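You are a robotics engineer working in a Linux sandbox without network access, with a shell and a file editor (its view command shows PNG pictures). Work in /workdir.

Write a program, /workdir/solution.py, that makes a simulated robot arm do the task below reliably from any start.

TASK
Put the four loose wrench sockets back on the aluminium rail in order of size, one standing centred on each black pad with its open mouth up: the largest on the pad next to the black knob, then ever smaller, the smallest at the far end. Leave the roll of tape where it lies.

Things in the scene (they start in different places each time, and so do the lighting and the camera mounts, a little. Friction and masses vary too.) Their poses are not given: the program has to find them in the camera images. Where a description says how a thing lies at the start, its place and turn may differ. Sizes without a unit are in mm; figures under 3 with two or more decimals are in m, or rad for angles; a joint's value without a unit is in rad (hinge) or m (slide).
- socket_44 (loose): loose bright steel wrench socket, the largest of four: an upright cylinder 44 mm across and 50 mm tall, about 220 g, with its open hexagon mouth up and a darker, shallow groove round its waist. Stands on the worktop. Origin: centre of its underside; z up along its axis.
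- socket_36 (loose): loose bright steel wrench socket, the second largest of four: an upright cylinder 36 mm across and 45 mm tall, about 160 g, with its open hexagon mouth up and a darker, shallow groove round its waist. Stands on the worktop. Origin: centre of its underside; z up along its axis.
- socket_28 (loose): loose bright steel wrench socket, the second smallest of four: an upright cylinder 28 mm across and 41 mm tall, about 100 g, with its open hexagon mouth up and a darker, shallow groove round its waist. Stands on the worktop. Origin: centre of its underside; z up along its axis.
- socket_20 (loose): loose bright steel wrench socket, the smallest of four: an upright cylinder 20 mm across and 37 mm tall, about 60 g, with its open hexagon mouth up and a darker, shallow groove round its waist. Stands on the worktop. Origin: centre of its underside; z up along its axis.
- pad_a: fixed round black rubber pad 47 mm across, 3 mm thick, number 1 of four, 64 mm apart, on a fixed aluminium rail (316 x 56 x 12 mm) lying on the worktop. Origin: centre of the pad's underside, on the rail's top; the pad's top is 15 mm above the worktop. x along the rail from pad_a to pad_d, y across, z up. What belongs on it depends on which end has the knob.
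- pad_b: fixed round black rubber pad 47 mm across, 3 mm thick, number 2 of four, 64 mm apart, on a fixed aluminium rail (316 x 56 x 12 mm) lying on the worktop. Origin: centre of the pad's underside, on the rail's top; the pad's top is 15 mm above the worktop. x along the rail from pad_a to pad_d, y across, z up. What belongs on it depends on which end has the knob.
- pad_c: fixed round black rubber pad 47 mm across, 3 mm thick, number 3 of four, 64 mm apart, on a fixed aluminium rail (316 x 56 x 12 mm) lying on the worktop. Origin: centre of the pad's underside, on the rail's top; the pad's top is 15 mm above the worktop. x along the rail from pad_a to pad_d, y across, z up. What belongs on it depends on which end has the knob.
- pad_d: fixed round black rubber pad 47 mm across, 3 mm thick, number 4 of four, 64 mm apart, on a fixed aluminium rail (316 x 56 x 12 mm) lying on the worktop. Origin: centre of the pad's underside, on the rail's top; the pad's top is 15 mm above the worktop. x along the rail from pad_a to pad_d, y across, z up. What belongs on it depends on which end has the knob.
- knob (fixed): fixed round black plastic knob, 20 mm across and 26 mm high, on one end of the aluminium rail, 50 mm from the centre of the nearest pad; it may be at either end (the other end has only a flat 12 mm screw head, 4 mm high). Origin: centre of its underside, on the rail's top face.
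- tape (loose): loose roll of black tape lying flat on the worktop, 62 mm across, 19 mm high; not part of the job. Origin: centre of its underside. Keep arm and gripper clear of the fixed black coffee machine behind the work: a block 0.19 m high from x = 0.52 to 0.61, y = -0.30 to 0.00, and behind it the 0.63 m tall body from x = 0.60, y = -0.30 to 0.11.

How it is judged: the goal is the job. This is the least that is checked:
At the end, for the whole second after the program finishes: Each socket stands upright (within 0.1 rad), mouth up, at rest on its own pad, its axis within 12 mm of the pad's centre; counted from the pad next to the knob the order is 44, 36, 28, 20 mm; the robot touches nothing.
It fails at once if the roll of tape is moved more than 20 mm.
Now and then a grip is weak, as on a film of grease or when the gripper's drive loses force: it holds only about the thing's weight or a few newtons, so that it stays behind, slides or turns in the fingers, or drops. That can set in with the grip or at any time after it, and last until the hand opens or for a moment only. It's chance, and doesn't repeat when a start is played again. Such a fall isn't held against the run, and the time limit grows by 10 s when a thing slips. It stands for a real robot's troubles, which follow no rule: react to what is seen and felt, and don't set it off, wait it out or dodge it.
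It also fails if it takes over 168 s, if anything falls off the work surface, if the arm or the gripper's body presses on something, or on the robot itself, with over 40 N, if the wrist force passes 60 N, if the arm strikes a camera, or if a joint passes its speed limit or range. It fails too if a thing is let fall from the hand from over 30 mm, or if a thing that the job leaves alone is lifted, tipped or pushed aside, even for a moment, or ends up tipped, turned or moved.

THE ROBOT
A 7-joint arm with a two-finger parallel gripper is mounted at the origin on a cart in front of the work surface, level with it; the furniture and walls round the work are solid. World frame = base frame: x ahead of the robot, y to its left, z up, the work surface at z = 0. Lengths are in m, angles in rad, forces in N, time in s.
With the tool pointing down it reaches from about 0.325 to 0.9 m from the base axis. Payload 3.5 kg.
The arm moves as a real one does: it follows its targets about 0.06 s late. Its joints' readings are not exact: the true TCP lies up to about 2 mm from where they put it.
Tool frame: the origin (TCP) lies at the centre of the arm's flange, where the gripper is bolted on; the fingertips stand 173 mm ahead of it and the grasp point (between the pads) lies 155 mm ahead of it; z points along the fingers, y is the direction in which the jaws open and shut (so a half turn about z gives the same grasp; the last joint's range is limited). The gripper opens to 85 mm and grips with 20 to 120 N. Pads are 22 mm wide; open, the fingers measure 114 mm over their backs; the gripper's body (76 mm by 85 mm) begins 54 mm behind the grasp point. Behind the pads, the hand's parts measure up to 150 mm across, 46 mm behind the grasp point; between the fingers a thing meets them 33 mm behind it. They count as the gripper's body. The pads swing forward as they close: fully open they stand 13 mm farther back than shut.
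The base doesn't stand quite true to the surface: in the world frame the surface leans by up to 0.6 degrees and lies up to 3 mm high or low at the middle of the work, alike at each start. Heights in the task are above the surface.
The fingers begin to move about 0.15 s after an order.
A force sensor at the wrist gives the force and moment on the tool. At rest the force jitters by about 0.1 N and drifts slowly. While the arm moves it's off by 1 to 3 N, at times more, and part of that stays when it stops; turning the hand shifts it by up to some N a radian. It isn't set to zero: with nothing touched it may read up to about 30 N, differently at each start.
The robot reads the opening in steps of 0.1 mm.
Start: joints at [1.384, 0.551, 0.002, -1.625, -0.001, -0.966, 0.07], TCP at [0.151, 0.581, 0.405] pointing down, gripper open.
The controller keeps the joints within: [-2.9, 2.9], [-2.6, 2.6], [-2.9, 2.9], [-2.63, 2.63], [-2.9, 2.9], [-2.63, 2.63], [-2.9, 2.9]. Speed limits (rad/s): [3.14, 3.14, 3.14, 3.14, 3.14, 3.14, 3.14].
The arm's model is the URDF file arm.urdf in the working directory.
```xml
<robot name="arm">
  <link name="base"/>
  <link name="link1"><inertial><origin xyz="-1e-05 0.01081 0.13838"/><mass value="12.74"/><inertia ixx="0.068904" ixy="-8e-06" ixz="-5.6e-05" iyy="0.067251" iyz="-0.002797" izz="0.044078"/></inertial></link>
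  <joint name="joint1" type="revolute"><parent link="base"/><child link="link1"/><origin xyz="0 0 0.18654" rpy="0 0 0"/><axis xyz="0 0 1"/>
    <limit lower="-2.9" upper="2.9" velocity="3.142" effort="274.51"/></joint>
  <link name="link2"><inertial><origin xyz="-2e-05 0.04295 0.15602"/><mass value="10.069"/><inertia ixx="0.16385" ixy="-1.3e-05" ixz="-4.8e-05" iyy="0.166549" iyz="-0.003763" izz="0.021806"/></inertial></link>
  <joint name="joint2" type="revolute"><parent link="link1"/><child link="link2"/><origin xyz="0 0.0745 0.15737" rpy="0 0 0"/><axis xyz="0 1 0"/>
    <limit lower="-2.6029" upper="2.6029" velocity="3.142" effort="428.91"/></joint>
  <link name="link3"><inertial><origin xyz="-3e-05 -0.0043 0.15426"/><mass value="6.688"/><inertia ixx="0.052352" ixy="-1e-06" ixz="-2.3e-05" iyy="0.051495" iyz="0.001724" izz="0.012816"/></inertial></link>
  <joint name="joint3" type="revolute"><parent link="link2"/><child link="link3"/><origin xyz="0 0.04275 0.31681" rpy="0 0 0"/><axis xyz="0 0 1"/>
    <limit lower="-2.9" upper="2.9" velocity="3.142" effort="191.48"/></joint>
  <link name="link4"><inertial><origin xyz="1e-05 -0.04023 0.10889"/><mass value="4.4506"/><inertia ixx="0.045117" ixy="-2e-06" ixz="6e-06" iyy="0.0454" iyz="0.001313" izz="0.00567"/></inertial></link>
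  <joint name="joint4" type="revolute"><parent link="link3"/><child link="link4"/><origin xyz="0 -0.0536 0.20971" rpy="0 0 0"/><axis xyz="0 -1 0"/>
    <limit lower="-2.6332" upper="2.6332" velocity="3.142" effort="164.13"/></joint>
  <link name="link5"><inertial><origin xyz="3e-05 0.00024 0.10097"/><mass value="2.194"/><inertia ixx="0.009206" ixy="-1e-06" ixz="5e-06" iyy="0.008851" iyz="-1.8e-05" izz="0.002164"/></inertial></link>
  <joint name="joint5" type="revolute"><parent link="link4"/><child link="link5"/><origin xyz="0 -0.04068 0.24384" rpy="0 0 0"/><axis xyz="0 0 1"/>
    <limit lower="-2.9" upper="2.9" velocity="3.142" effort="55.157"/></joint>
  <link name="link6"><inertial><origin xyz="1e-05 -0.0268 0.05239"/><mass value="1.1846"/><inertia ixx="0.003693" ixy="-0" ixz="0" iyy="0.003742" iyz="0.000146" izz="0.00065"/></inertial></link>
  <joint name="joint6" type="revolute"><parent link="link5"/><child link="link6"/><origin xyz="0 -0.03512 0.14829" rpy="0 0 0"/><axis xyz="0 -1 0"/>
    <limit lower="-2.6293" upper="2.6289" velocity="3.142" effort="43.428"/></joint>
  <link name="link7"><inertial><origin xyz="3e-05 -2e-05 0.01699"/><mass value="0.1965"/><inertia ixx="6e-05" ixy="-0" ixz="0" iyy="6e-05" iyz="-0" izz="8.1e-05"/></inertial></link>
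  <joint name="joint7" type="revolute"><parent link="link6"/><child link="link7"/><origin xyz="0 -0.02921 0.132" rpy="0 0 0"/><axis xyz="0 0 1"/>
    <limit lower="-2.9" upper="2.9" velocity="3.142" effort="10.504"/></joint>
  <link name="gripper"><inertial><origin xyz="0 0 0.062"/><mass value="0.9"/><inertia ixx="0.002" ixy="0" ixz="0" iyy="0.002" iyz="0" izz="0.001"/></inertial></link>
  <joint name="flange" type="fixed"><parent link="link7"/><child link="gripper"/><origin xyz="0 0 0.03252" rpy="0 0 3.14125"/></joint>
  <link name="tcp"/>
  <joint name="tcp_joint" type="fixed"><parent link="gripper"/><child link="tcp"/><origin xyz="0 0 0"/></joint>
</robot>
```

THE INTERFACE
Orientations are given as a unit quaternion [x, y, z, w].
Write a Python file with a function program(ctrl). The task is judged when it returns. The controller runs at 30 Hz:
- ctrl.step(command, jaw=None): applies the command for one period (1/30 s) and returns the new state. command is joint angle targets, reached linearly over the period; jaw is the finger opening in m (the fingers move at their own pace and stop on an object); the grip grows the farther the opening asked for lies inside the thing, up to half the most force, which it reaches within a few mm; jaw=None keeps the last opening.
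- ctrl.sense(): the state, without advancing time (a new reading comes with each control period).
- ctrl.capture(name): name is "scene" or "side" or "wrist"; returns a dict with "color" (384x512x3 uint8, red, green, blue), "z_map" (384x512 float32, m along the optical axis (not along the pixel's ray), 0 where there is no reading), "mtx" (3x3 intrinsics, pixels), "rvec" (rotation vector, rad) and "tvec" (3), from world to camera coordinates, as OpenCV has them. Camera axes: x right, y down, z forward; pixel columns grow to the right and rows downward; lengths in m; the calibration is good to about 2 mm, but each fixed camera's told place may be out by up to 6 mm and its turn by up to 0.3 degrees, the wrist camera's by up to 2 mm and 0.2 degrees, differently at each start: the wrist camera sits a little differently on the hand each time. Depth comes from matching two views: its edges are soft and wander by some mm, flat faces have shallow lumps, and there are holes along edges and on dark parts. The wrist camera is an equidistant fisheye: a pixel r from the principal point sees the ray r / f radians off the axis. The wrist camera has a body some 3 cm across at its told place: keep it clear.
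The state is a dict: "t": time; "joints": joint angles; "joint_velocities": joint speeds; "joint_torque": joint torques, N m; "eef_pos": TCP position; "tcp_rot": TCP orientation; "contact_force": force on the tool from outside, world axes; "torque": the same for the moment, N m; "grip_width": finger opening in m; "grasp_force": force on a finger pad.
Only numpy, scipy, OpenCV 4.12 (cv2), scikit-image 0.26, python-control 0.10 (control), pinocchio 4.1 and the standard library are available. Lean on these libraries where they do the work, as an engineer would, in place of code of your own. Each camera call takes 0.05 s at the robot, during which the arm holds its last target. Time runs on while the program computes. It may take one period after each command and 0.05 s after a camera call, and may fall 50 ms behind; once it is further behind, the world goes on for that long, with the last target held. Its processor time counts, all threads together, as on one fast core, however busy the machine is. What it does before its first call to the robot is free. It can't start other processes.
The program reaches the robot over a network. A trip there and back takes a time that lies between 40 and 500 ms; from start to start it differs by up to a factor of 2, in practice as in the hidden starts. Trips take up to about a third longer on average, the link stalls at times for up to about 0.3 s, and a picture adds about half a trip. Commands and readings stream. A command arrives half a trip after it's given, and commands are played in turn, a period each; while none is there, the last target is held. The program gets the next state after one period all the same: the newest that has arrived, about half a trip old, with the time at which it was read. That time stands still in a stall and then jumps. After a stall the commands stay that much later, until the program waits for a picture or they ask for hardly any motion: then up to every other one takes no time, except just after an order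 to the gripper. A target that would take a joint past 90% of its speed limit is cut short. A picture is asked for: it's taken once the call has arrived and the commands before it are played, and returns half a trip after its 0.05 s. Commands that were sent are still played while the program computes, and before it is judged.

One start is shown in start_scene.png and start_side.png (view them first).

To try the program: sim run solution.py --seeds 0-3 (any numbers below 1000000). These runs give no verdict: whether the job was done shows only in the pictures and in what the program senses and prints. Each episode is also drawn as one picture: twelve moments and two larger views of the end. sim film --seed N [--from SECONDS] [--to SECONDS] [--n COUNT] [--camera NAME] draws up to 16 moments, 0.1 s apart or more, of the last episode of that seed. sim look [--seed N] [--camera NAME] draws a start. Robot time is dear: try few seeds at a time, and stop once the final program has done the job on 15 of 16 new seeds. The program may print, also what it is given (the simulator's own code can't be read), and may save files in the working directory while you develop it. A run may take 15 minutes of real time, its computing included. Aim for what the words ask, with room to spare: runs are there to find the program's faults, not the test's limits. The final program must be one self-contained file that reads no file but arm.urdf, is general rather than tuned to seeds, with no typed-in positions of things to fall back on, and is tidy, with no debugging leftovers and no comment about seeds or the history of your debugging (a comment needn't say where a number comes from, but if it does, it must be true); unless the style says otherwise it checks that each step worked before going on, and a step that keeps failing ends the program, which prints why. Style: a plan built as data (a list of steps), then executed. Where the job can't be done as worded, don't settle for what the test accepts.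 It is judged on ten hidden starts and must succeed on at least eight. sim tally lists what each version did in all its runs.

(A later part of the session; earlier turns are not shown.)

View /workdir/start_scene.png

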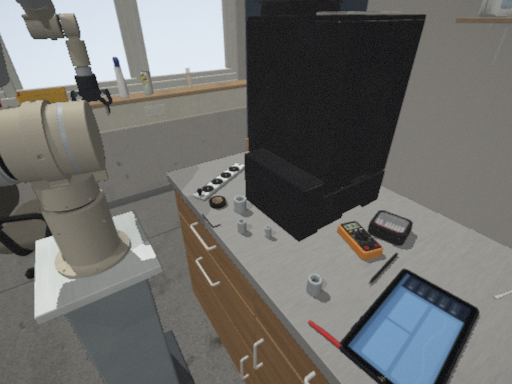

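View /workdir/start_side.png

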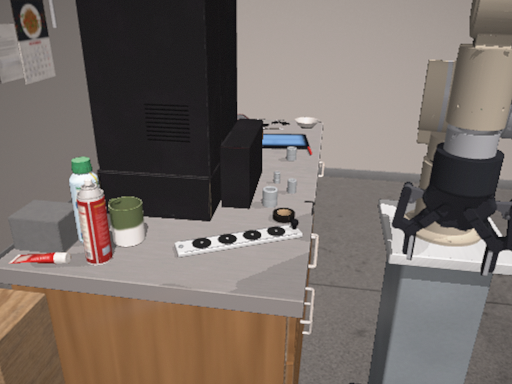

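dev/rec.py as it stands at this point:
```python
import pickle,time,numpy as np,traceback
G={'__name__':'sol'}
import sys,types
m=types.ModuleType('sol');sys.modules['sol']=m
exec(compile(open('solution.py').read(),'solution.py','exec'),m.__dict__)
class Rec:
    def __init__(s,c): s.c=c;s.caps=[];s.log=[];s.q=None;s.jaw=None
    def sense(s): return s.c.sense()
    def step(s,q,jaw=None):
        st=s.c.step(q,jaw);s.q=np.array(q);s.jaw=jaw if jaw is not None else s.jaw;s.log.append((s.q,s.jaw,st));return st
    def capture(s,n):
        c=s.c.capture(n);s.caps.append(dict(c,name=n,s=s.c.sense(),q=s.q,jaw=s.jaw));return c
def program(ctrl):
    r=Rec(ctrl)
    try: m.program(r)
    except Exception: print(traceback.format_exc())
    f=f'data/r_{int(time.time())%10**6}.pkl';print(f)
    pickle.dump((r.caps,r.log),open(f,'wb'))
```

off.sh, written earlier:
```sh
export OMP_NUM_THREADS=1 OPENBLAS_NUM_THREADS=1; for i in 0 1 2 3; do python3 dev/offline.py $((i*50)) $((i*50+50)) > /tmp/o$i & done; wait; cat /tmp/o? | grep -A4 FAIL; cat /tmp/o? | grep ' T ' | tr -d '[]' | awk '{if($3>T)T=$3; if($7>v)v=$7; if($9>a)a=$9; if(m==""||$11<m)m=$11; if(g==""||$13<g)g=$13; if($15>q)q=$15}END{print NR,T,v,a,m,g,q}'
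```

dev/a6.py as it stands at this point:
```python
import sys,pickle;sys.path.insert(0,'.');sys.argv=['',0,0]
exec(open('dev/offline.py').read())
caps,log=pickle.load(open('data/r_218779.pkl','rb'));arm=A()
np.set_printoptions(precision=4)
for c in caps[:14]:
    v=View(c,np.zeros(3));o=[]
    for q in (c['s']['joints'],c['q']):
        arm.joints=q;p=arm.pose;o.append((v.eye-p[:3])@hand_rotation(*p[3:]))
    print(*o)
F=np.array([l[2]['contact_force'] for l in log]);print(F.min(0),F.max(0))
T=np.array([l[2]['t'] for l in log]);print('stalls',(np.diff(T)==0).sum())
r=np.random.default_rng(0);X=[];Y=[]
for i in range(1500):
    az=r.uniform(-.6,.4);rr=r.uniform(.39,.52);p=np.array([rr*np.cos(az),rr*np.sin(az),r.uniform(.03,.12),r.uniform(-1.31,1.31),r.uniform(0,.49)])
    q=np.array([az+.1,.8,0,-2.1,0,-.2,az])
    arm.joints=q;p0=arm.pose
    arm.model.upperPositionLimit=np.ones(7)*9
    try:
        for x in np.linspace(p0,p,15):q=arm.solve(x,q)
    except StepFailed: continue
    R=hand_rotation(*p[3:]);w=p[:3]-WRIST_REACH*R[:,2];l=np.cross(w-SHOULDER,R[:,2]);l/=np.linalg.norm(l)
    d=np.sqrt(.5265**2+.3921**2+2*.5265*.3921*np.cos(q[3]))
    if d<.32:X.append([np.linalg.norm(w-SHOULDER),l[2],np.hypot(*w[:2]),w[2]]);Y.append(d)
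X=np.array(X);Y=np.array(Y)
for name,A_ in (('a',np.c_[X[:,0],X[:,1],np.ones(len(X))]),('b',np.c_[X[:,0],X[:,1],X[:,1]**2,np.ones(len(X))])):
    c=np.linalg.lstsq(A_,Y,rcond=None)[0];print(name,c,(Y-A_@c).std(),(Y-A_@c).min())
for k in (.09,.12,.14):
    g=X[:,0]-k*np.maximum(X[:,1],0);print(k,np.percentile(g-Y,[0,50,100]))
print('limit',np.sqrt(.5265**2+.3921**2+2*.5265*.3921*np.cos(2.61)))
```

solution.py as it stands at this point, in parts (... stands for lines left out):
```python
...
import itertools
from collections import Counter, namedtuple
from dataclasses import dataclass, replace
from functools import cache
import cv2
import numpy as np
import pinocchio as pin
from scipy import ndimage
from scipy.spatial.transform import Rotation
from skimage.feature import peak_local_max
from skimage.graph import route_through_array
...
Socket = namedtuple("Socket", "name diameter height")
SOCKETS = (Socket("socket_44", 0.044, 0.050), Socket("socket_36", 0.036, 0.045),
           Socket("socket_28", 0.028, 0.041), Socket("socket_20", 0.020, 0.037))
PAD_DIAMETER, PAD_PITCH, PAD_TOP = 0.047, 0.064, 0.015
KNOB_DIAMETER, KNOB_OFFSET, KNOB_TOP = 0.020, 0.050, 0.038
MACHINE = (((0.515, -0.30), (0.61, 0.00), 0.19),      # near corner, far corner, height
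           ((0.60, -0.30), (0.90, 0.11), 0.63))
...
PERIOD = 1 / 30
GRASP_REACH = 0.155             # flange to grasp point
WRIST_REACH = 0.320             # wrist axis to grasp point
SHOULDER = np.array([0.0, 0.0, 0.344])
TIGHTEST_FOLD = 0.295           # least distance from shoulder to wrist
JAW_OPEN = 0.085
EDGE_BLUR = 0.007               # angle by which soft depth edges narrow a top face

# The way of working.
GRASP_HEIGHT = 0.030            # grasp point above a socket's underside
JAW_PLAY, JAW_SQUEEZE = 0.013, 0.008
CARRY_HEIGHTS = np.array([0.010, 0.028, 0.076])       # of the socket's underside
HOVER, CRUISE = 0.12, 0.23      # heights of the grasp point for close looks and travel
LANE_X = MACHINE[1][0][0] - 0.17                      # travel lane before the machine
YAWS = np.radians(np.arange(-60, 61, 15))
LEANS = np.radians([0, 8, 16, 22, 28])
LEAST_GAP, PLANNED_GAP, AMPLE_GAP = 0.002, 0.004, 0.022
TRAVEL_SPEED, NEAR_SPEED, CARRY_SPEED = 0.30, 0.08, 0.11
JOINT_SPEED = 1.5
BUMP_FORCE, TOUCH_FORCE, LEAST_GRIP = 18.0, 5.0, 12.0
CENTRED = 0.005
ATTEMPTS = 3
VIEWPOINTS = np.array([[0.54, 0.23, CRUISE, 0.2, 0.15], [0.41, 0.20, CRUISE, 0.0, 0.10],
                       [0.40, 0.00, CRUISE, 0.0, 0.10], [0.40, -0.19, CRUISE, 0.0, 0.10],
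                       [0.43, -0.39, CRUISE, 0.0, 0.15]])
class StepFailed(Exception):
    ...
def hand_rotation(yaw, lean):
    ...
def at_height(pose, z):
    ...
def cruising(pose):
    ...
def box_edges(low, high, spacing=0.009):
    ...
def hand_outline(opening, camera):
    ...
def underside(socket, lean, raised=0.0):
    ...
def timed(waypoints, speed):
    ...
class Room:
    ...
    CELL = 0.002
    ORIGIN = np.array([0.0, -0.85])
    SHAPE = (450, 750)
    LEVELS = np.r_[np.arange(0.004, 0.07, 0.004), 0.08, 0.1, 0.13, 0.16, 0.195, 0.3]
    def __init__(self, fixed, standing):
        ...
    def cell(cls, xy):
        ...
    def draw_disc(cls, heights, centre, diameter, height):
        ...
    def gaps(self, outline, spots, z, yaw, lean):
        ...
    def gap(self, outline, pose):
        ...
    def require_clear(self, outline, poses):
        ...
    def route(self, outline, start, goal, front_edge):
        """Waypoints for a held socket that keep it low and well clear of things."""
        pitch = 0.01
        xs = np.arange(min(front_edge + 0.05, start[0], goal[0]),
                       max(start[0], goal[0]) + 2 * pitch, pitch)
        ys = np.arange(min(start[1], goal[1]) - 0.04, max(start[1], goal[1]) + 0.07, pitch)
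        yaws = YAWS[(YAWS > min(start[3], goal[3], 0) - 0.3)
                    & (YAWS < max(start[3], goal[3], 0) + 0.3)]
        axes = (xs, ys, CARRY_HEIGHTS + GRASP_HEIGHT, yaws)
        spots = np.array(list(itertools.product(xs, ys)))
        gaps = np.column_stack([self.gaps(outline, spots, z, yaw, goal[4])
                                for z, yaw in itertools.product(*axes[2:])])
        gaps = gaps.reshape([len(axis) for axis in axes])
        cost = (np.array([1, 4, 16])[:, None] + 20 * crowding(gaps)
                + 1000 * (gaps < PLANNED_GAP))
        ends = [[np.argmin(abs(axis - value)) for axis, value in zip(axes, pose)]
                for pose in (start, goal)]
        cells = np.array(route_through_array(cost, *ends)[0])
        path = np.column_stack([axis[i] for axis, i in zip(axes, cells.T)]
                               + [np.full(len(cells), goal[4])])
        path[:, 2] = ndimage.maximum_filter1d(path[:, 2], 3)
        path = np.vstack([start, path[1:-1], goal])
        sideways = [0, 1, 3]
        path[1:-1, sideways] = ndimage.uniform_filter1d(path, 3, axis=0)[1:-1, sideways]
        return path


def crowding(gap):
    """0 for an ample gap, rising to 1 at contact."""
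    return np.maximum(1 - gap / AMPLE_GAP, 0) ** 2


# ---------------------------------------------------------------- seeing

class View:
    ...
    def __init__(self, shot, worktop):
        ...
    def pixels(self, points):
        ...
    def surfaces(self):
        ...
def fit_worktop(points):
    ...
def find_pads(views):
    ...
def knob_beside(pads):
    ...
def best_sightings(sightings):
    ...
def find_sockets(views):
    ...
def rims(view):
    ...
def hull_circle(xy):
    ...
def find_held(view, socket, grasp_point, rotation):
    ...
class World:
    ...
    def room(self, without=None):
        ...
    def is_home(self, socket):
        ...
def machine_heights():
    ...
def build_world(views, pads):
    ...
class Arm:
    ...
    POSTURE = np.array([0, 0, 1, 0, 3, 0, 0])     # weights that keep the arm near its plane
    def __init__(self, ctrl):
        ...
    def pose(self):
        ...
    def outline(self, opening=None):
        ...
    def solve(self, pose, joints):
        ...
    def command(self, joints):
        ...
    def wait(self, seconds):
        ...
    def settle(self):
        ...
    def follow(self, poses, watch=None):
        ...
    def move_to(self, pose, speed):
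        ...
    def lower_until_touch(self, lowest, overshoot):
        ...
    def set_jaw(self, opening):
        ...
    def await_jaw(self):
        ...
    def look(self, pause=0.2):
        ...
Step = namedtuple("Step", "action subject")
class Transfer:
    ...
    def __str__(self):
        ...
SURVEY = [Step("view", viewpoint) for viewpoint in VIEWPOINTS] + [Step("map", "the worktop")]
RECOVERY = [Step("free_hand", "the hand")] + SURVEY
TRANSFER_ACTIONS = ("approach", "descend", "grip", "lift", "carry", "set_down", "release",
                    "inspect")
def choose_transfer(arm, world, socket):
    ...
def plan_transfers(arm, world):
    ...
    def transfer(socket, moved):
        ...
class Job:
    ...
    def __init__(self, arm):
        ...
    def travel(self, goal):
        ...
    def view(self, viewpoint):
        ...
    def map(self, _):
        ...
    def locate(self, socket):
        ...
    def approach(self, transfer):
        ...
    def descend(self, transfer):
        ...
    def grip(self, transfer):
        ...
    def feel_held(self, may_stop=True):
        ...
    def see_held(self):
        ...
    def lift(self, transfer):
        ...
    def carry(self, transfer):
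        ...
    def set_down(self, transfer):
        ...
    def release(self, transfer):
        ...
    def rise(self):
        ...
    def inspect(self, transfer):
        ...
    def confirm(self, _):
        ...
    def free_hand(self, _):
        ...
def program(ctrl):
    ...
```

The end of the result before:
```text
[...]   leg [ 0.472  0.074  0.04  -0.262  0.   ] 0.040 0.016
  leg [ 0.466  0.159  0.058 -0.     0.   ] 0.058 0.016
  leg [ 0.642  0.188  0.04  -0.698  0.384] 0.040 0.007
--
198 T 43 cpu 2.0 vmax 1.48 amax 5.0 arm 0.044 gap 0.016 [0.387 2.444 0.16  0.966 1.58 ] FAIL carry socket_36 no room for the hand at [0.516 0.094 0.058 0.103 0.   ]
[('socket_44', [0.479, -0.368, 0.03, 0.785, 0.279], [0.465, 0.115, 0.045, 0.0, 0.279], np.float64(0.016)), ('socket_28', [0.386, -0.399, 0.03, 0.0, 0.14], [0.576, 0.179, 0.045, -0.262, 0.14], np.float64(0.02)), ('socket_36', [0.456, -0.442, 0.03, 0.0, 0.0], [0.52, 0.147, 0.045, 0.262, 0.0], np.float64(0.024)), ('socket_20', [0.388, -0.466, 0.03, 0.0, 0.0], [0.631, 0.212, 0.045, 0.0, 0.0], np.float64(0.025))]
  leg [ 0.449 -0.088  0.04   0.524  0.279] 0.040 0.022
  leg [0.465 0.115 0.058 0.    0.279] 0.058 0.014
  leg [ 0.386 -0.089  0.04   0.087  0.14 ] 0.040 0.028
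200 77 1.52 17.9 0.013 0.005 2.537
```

```bash
cd /workdir; cat > dev/a7.py <<'E'
import sys;sys.path.insert(0,'.')
import solution as S,numpy as np
old=S.Room.route
def route(s,o,*a):
    p=old(s,o,*a);route.last=(p,[s.gap(o,x) for x in p]);return p
S.Room.route=route
for k in (198,50):
    sys.argv=['',k,k+1];exec(open('dev/offline.py').read());print(np.c_[route.last][-22:])
E
python3 dev/a7.py | grep -v leg
```

```text
198 T 43 cpu 1.8 vmax 1.48 amax 5.0 arm 0.044 gap 0.016 [0.387 2.444 0.16  0.966 1.58 ] FAIL carry socket_36 no room for the hand at [0.516 0.094 0.058 0.103 0.   ]
[('socket_44', [0.479, -0.368, 0.03, 0.785, 0.279], [0.465, 0.115, 0.045, 0.0, 0.279], np.float64(0.016)), ('socket_28', [0.386, -0.399, 0.03, 0.0, 0.14], [0.576, 0.179, 0.045, -0.262, 0.14], np.float64(0.02)), ('socket_36', [0.456, -0.442, 0.03, 0.0, 0.0], [0.52, 0.147, 0.045, 0.262, 0.0], np.float64(0.024)), ('socket_20', [0.388, -0.466, 0.03, 0.0, 0.0], [0.631, 0.212, 0.045, 0.0, 0.0], np.float64(0.025))]

[[ 0.422 -0.052  0.058  0.524  0.     0.023]
 [ 0.422 -0.042  0.058  0.524  0.     0.023]
 [ 0.422 -0.032  0.058  0.524  0.     0.025]
 [ 0.425 -0.022  0.058  0.524  0.     0.027]
 [ 0.429 -0.012  0.058  0.524  0.     0.031]
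 [ 0.432 -0.002  0.058  0.524  0.     0.027]
 [ 0.435  0.008  0.058  0.436  0.     0.025]
 [ 0.442  0.018  0.058  0.262  0.     0.023]
 [ 0.452  0.028  0.058 -0.     0.     0.023]
 [ 0.462  0.038  0.058 -0.175  0.     0.019]
 [ 0.472  0.045  0.058 -0.262  0.     0.013]
 [ 0.482  0.051  0.058 -0.262  0.     0.005]
 [ 0.492  0.058  0.058 -0.262  0.     0.005]
 [ 0.499  0.068  0.058 -0.262  0.     0.01 ]
 [ 0.505  0.078  0.058 -0.175  0.     0.003]
 [ 0.512  0.088  0.058 -0.     0.     0.005]
 [ 0.519  0.098  0.058  0.175  0.     0.003]
 [ 0.522  0.108  0.058  0.262  0.     0.016]
 [ 0.522  0.118  0.058  0.262  0.     0.015]
 [ 0.522  0.128  0.058  0.262  0.     0.017]
 [ 0.521  0.138  0.058  0.262  0.     0.021]
 [ 0.52   0.147  0.058  0.262  0.     0.024]]
50 T 59 cpu 2.5 vmax 1.22 amax 5.1 arm 0.040 gap 0.007 [0.454 2.428 0.17  0.966 1.63 ] FAIL carry socket_28 no room for the hand at [ 0.545  0.149  0.058 -0.199  0.   ]
[('socket_44', [0.396, -0.176, 0.03, 0.0, 0.0], [0.466, 0.159, 0.045, 0.0, 0.0], np.float64(0.017)), ('socket_20', [0.459, -0.272, 0.03, -0.785, 0.384], [0.632, 0.255, 0.045, 0.0, 0.384], np.float64(0.007)), ('socket_36', [0.455, -0.329, 0.03, 0.785, 0.279], [0.521, 0.191, 0.045, 0.524, 0.279], np.float64(0.022)), ('socket_28', [0.442, -0.404, 0.03, 0.0, 0.0], [0.577, 0.223, 0.045, 0.0, 0.0], np.float64(0.022))]

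[[ 0.442  0.016  0.04   0.175  0.     0.024]
 [ 0.449  0.026  0.04   0.087  0.     0.022]
 [ 0.455  0.036  0.04  -0.087  0.     0.022]
 [ 0.459  0.046  0.04  -0.175  0.     0.024]
 [ 0.465  0.056  0.04  -0.175  0.     0.018]
 [ 0.472  0.066  0.04  -0.087  0.     0.021]
 [ 0.482  0.076  0.058  0.087  0.     0.009]
 [ 0.492  0.086  0.058  0.175  0.     0.017]
 [ 0.502  0.096  0.058  0.262  0.     0.019]
 [ 0.512  0.106  0.058  0.262  0.     0.017]
 [ 0.519  0.116  0.058  0.175  0.     0.018]
 [ 0.525  0.126  0.058  0.087  0.     0.016]
 [ 0.532  0.136  0.058 -0.087  0.     0.007]
 [ 0.542  0.146  0.058 -0.175  0.     0.003]
 [ 0.552  0.156  0.058 -0.262  0.     0.005]
 [ 0.559  0.166  0.058 -0.262  0.     0.009]
 [ 0.565  0.176  0.058 -0.262  0.     0.012]
 [ 0.569  0.186  0.058 -0.262  0.     0.013]
 [ 0.572  0.196  0.058 -0.175  0.     0.017]
 [ 0.572  0.206  0.058 -0.087  0.     0.019]
 [ 0.574  0.215  0.058  0.     0.     0.021]
 [ 0.577  0.223  0.058  0.     0.     0.024]]
```

```bash
cd /workdir; python3 - <<'E'
s=open('solution.py').read()
i=s.index("        cost = (np.array([1, 4, 16])");j=s.index("def crowding")
s=s[:i]+'''        ends = [[np.argmin(abs(axis - value)) for axis, value in zip(axes, pose)]
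                for pose in (start, goal)]
        for berth in (0.008, 0.013, 0.020):     # wider, if smoothing cuts a corner too close
            cost = (CARRY_COSTS[:, None] + 20 * crowding(gaps) + 100 * (gaps < berth)
                    + 1000 * (gaps < PLANNED_GAP))
            cells = np.array(route_through_array(cost, *ends)[0])
            path = np.column_stack([axis[i] for axis, i in zip(axes, cells.T)]
                                   + [np.full(len(cells), goal[4])])
            path[:, 2] = ndimage.maximum_filter1d(path[:, 2], 3)
            path = np.vstack([start, path[1:-1], goal])
            sideways = [0, 1, 3]
            path[1:-1, sideways] = ndimage.uniform_filter1d(path, 3, axis=0)[1:-1, sideways]
            if all(self.gap(outline, pose) >= PLANNED_GAP - 0.001
                   for pose in timed(path, CARRY_SPEED)[::2]):
                break
        return path


'''+s[j:]
s=s.replace("HOVER, CRUISE =","CARRY_COSTS = np.array([1, 4, 16])                    # per length of route at those heights\nHOVER, CRUISE =").replace("[0, 8, 16, 22, 28]","[8, 15, 22, 28]")
open('solution.py','w').write(s)
E
bash dev/off.sh; sim run dev/rec.py --seeds 25-26; sim run dev/rec.py --seeds 15
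```

```text
200 77 1.51 17.9 0.021 0.005 2.537
seed 25: ran (122.07 s, 2.43 s of it while the program computed)
  peaks (forces smoothed over 0.04 s; joint_speed as a share of its limit): {'wrist_N': 33.11, 'joint_speed': 0.47}
  printed:
    10.4 map the worktop
    [('socket_36', [0.468, 0.021, 0.03, 0.0, 0.384], [0.459, 0.171, 0.045, 0.0, 0.384], np.float64(0.022)), ('socket_44', [0.457, -0.134, 0.03, 0.0, 0.384], [0.397, 0.153, 0.045, 0.0, 0.384], np.float64(0.016)), ('socket_20', [0.39, -0.305, 0.03, 0.0, 0.14], [0.581, 0.207, 0.045, 0.0, 0.14], np.float64(0.024)), ('socket_28', [0.421, -0.432, 0.03, 0.0, 0.14], [0.52, 0.189, 0.045, 0.0, 0.14], np.float64(0.027))]
    10.4 approach socket_36
      in hand [-0.002  -0.0013 -0.0268] tilt 0.003 0.0346 59.9
      leg [ 0.471  0.091  0.04  -0.     0.384] 0.040 0.024
      in hand [-0.002  -0.0015 -0.0268] tilt 0.003 0.0346 59.9
      leg [0.459 0.171 0.058 0.    0.384] 0.058 0.029
      in hand [-0.002  -0.0014 -0.0268] tilt 0.003 0.0346 59.9
    set_down (socket_36) failed at 21.7 s: the hand bumped into something
    21.7 free_hand the hand
    35.1 map the worktop
    [('socket_44', [0.457, -0.134, 0.03, 0.0, 0.384], [0.397, 0.153, 0.045, 0.0, 0.384], np.float64(0.015)), ('socket_20', [0.39, -0.305, 0.03, 0.0, 0.14], [0.581, 0.207, 0.045, 0.0, 0.14], np.float64(0.024)), ('socket_28', [0.421, -0.432, 0.03, 0.0, 0.14], [0.52, 0.189, 0.045, 0.0, 0.14], np.float64(0.028))]
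    35.1 approach socket_44
      in hand [-0.0006  0.0004 -0.0267] tilt 0.002 0.0428 61.0
      leg [0.447 0.077 0.04  0.    0.384] 0.040 0.021
      in hand [-0.0008  0.0002 -0.0266] tilt 0.004 0.0428 61.0
      leg [0.397 0.153 0.058 0.    0.384] 0.058 0.014
      in hand [-0.0006  0.0003 -0.0266] tilt 0.002 0.0428 61.0
    set_down (socket_44) failed at 47.1 s: the hand bumped into something
    47.1 free_hand the hand
    60.8 map the worktop
    [('socket_20', [0.389, -0.305, 0.03, 0.0, 0.14], [0.581, 0.207, 0.045, 0.0, 0.14], np.float64(0.024)), ('socket_28', [0.421, -0.432, 0.03, 0.0, 0.14], [0.52, 0.189, 0.045, 0.0, 0.14], np.float64(0.028))]
    60.8 approach socket_20
      in hand [ 0.0014  0.0001 -0.0262] tilt 0.014 0.0181 58.6
      leg [0.533 0.126 0.04  0.175 0.14 ] 0.040 0.016
      in hand [ 0.001   0.0006 -0.0261] tilt 0.021 0.0181 58.5
      leg [ 0.581  0.207  0.058 -0.     0.14 ] 0.058 0.021
      in hand [ 0.0013  0.0003 -0.0263] tilt 0.013 0.0181 58.5
    set_down (socket_20) failed at 75.7 s: the hand bumped into something
    75.7 free_hand the hand
    89.1 map the worktop
    [('socket_28', [0.421, -0.432, 0.03, 0.0, 0.14], [0.52, 0.189, 0.045, 0.0, 0.14], np.float64(0.028))]
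    89.1 approach socket_28
      in hand [ 0.001   0.0003 -0.0262] tilt 0.012 0.0265 59.0
      leg [0.527 0.118 0.04  0.175 0.14 ] 0.040 0.016
      in hand [ 0.0011  0.0005 -0.0261] tilt 0.007 0.0265 59.0
      leg [ 0.52   0.189  0.058 -0.     0.14 ] 0.058 0.020
      in hand [ 0.0009  0.0002 -0.0261] tilt 0.011 0.0265 59.0
    set_down (socket_28) failed at 104.1 s: the hand bumped into something
    104.1 free_hand the hand
    117.3 map the worktop
    []
    Done: all four sockets stand on their pads.
    data/r_219447.pkl
seed 26: stopped at 159.91 s: the program stopped with an error, or used up its computing time (159.91 s, 3.52 s of it while the program computed)
  peaks (forces smoothed over 0.04 s; joint_speed as a share of its limit): {'wrist_N': 46.41, 'joint_speed': 0.47}
  printed:
    Traceback (most recent call last):
      File "/workdir/dev/rec.py", line 18, in program
        pickle.dump((r.caps,r.log),open(f,'wb'))
        ~~~~~~~~~~~^^^^^^^^^^^^^^^^^^^^^^^^^^^^^
    OSError: [Errno 27] File too large
    10.2 map the worktop
    [('socket_44', [0.46, -0.02, 0.03, -0.262, 0.489], [0.599, 0.286, 0.045, 0.0, 0.489], np.float64(0.015)), ('socket_36', [0.472, -0.133, 0.03, 0.0, 0.489], [0.541, 0.258, 0.045, 0.262, 0.489], np.float64(0.023)), ('socket_28', [0.47, -0.268, 0.03, 0.0, 0.489], [0.483, 0.23, 0.045, 0.262, 0.489], np.float64(0.025)), ('socket_20', [0.443, -0.384, 0.03, 0.0, 0.14], [0.426, 0.202, 0.045, 0.0, 0.14], np.float64(0.03))]
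    10.2 approach socket_44
    grip (socket_44) failed at 16.4 s: the grip has weakened to 5.9 N
    16.4 free_hand the hand
    29.5 map the worktop
    [('socket_44', [0.46, -0.021, 0.03, -0.262, 0.489], [0.599, 0.286, 0.045, 0.0, 0.489], np.float64(0.015)), ('socket_36', [0.472, -0.133, 0.03, 0.0, 0.489], [0.541, 0.258, 0.045, 0.262, 0.489], np.float64(0.023)), ('socket_28', [0.47, -0.268, 0.03, 0.0, 0.489], [0.483, 0.23, 0.045, 0.262, 0.489], np.float64(0.025)), ('socket_20', [0.444, -0.384, 0.03, 0.0, 0.14], [0.426, 0.202, 0.045, 0.0, 0.14], np.float64(0.03))]
    29.5 approach socket_44
      in hand [-0.0007 -0.0001 -0.0262] tilt 0.002 0.0426 62.0
      leg [ 0.599  0.2    0.04  -0.175  0.489] 0.040 0.022
      in hand [-0.0011 -0.     -0.0262] tilt 0.002 0.0426 62.0
      leg [0.599 0.286 0.058 0.    0.489] 0.058 0.015
      in hand [-0.0011 -0.0005 -0.0262] tilt 0.001 0.0426 61.9
    set_down (socket_44) failed at 42.8 s: the hand bumped into something
    42.8 free_hand the hand
    55.8 map the worktop
    [('socket_36', [0.472, -0.133, 0.03, 0.0, 0.489], [0.541, 0.258, 0.045, 0.262, 0.489], np.float64(0.023)), ('socket_28', [0.47, -0.268, 0.03, 0.0, 0.489], [0.483, 0.23, 0.045, 0.262, 0.489], np.float64(0.025)), ('socket_20', [0.443, -0.384, 0.03, 0.0, 0.14], [0.426, 0.202, 0.045, 0.0, 0.14], np.float64(0.03))]
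    55.8 approach socket_36
      in hand [-0.0028 -0.0018 -0.026 ] tilt 0.006 0.0346 60.4
      leg [0.546 0.178 0.04  0.175 0.489] 0.040 0.020
      in hand [-0.0025 -0.0025 -0.026 ] tilt 0.001 0.0346 60.5
      leg [0.541 0.258 0.058 0.262 0.489] 0.058 0.023
      in hand [-0.0024 -0.0027 -0.0261] tilt 0.005 0.0346 60.5
    set_down (socket_36) failed at 69.6 s: the hand bumped into something
    69.6 free_hand the hand
    82.8 map the worktop
    [('socket_28', [0.47, -0.268, 0.03, 0.0, 0.489], [0.483, 0.23, 0.045, 0.0, 0.489], np.float64(0.021)), ('socket_20', [0.444, -0.384, 0.03, 0.0, 0.14], [0.426, 0.202, 0.045, 0.0, 0.14], np.float64(0.03))]
    82.8 approach socket_28
      in hand [-0.0033 -0.0022 -0.0259] tilt 0.008 0.0264 59.8
      leg [ 0.486  0.152  0.04  -0.087  0.489] 0.040 0.020
      in hand [-0.0034 -0.0021 -0.0258] tilt 0.005 0.0264 59.8
      leg [0.483 0.23  0.058 0.    0.489] 0.058 0.021
      in hand [-0.0033 -0.0023 -0.0258] tilt 0.003 0.0264 59.8
    set_down (socket_28) failed at 96.3 s: the hand bumped into something
    96.3 free_hand the hand
    109.4 map the worktop
    [('socket_20', [0.444, -0.384, 0.03, 0.0, 0.14], [0.426, 0.202, 0.045, 0.0, 0.14], np.float64(0.03))]
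    109.4 approach socket_20
      in hand [ 0.0019 -0.0008 -0.0252] tilt 0.011 0.0181 58.6
      leg [ 0.429  0.126  0.04  -0.     0.14 ] 0.040 0.023
    carry (socket_20) failed at 116.2 s: the grip has weakened to 8.6 N
    116.2 free_hand the hand
    131.1 map the worktop
    [('socket_20', [0.419, -0.215, 0.03, 0.0, 0.14], [0.426, 0.202, 0.045, 0.0, 0.14], np.float64(0.03))]
    131.1 approach socket_20
      in hand [ 0.0014 -0.0005 -0.0253] tilt 0.005 0.0181 58.6
      leg [0.429 0.125 0.04  0.    0.14 ] 0.040 0.023
      in hand [ 0.0011 -0.0007 -0.0252] tilt 0.021 0.0181 58.6
      leg [0.426 0.202 0.058 0.    0.14 ] 0.058 0.027
      in hand [ 0.0015 -0.0004 -0.0252] tilt 0.003 0.0181 58.5
    set_down (socket_20) failed at 143.3 s: the hand bumped into something
    143.3 free_hand the hand
    156.4 map the worktop
    []
    Done: all four sockets stand on their pads.
    data/r_219504.pkl
seed 25 drawn, picture: /workdir/pics/film_8_25.png
seed 26 drawn, picture: /workdir/pics/film_8_26.png
2 run
seed 15: ran (122.56 s, 2.8 s of it while the program computed)
  peaks (forces smoothed over 0.04 s; joint_speed as a share of its limit): {'wrist_N': 33.41, 'joint_speed': 0.43}
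  printed:
    10.4 map the worktop
    [('socket_20', [0.431, -0.045, 0.03, 0.262, 0.14], [0.444, 0.164, 0.045, 0.0, 0.14], np.float64(0.021)), ('socket_28', [0.45, -0.173, 0.03, 0.524, 0.262], [0.507, 0.172, 0.045, 0.0, 0.262], np.float64(0.021)), ('socket_44', [0.439, -0.296, 0.03, 0.0, 0.262], [0.634, 0.188, 0.045, -0.524, 0.262], np.float64(0.013)), ('socket_36', [0.535, -0.404, 0.03, 0.0, 0.262], [0.571, 0.18, 0.045, -0.262, 0.262], np.float64(0.023))]
    10.4 approach socket_20
      in hand [ 0.0017  0.0006 -0.0264] tilt 0.013 0.0181 58.6
      leg [0.441 0.096 0.04  0.    0.14 ] 0.040 0.019
      in hand [ 0.0017 -0.     -0.0264] tilt 0.012 0.0181 58.5
      leg [0.444 0.164 0.058 0.    0.14 ] 0.058 0.024
      in hand [ 0.0015  0.0002 -0.0264] tilt 0.018 0.0181 58.5
    set_down (socket_20) failed at 21.9 s: the hand bumped into something
    21.9 free_hand the hand
    34.9 map the worktop
    [('socket_28', [0.45, -0.173, 0.03, 0.524, 0.262], [0.507, 0.172, 0.045, 0.0, 0.262], np.float64(0.021)), ('socket_44', [0.439, -0.296, 0.03, 0.0, 0.262], [0.634, 0.188, 0.045, -0.524, 0.262], np.float64(0.013)), ('socket_36', [0.535, -0.404, 0.03, 0.0, 0.262], [0.571, 0.18, 0.045, -0.262, 0.262], np.float64(0.023))]
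    34.9 approach socket_28
      in hand [ 0.0008  0.0009 -0.0261] tilt 0.004 0.0264 59.0
      leg [0.501 0.097 0.04  0.    0.262] 0.040 0.021
      in hand [ 0.001   0.0006 -0.0261] tilt 0.010 0.0264 59.0
      leg [0.507 0.172 0.058 0.    0.262] 0.058 0.025
      in hand [ 0.0012  0.0007 -0.0261] tilt 0.008 0.0264 59.0
    set_down (socket_28) failed at 47.4 s: the hand bumped into something
    47.4 free_hand the hand
    60.2 map the worktop
    [('socket_44', [0.439, -0.296, 0.03, 0.0, 0.262], [0.634, 0.188, 0.045, -0.524, 0.262], np.float64(0.013)), ('socket_36', [0.535, -0.404, 0.03, 0.0, 0.262], [0.571, 0.18, 0.045, -0.262, 0.262], np.float64(0.023))]
    60.2 approach socket_44
      in hand [ 0.0001 -0.001  -0.0262] tilt 0.001 0.0428 61.0
      leg [ 0.517  0.094  0.04  -0.785  0.262] 0.040 0.019
      in hand [-0.0005 -0.0006 -0.0262] tilt 0.004 0.0428 61.0
      leg [ 0.634  0.188  0.058 -0.524  0.262] 0.058 0.011
      in hand [-0.0003 -0.0007 -0.0263] tilt 0.002 0.0428 61.0
    set_down (socket_44) failed at 75.4 s: the hand bumped into something
    75.4 free_hand the hand
    89.4 map the worktop
    [('socket_36', [0.535, -0.404, 0.03, 0.0, 0.262], [0.571, 0.18, 0.045, -0.262, 0.262], np.float64(0.023))]
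    89.4 approach socket_36
      in hand [ 0.001   0.0007 -0.0258] tilt 0.005 0.0346 59.8
      leg [0.511 0.096 0.04  0.262 0.262] 0.040 0.017
      in hand [-0.0003 -0.0011 -0.0257] tilt 0.007 0.0346 59.8
      leg [ 0.571  0.18   0.058 -0.262  0.262] 0.058 0.013
      in hand [-0.0007 -0.001  -0.0258] tilt 0.005 0.0346 59.8
    set_down (socket_36) failed at 104.6 s: the hand bumped into something
    104.6 free_hand the hand
    117.6 map the worktop
    []
    Done: all four sockets stand on their pads.
    data/r_219679.pkl
seed 15 drawn, picture: /workdir/pics/film_9_15.png
1 run
```

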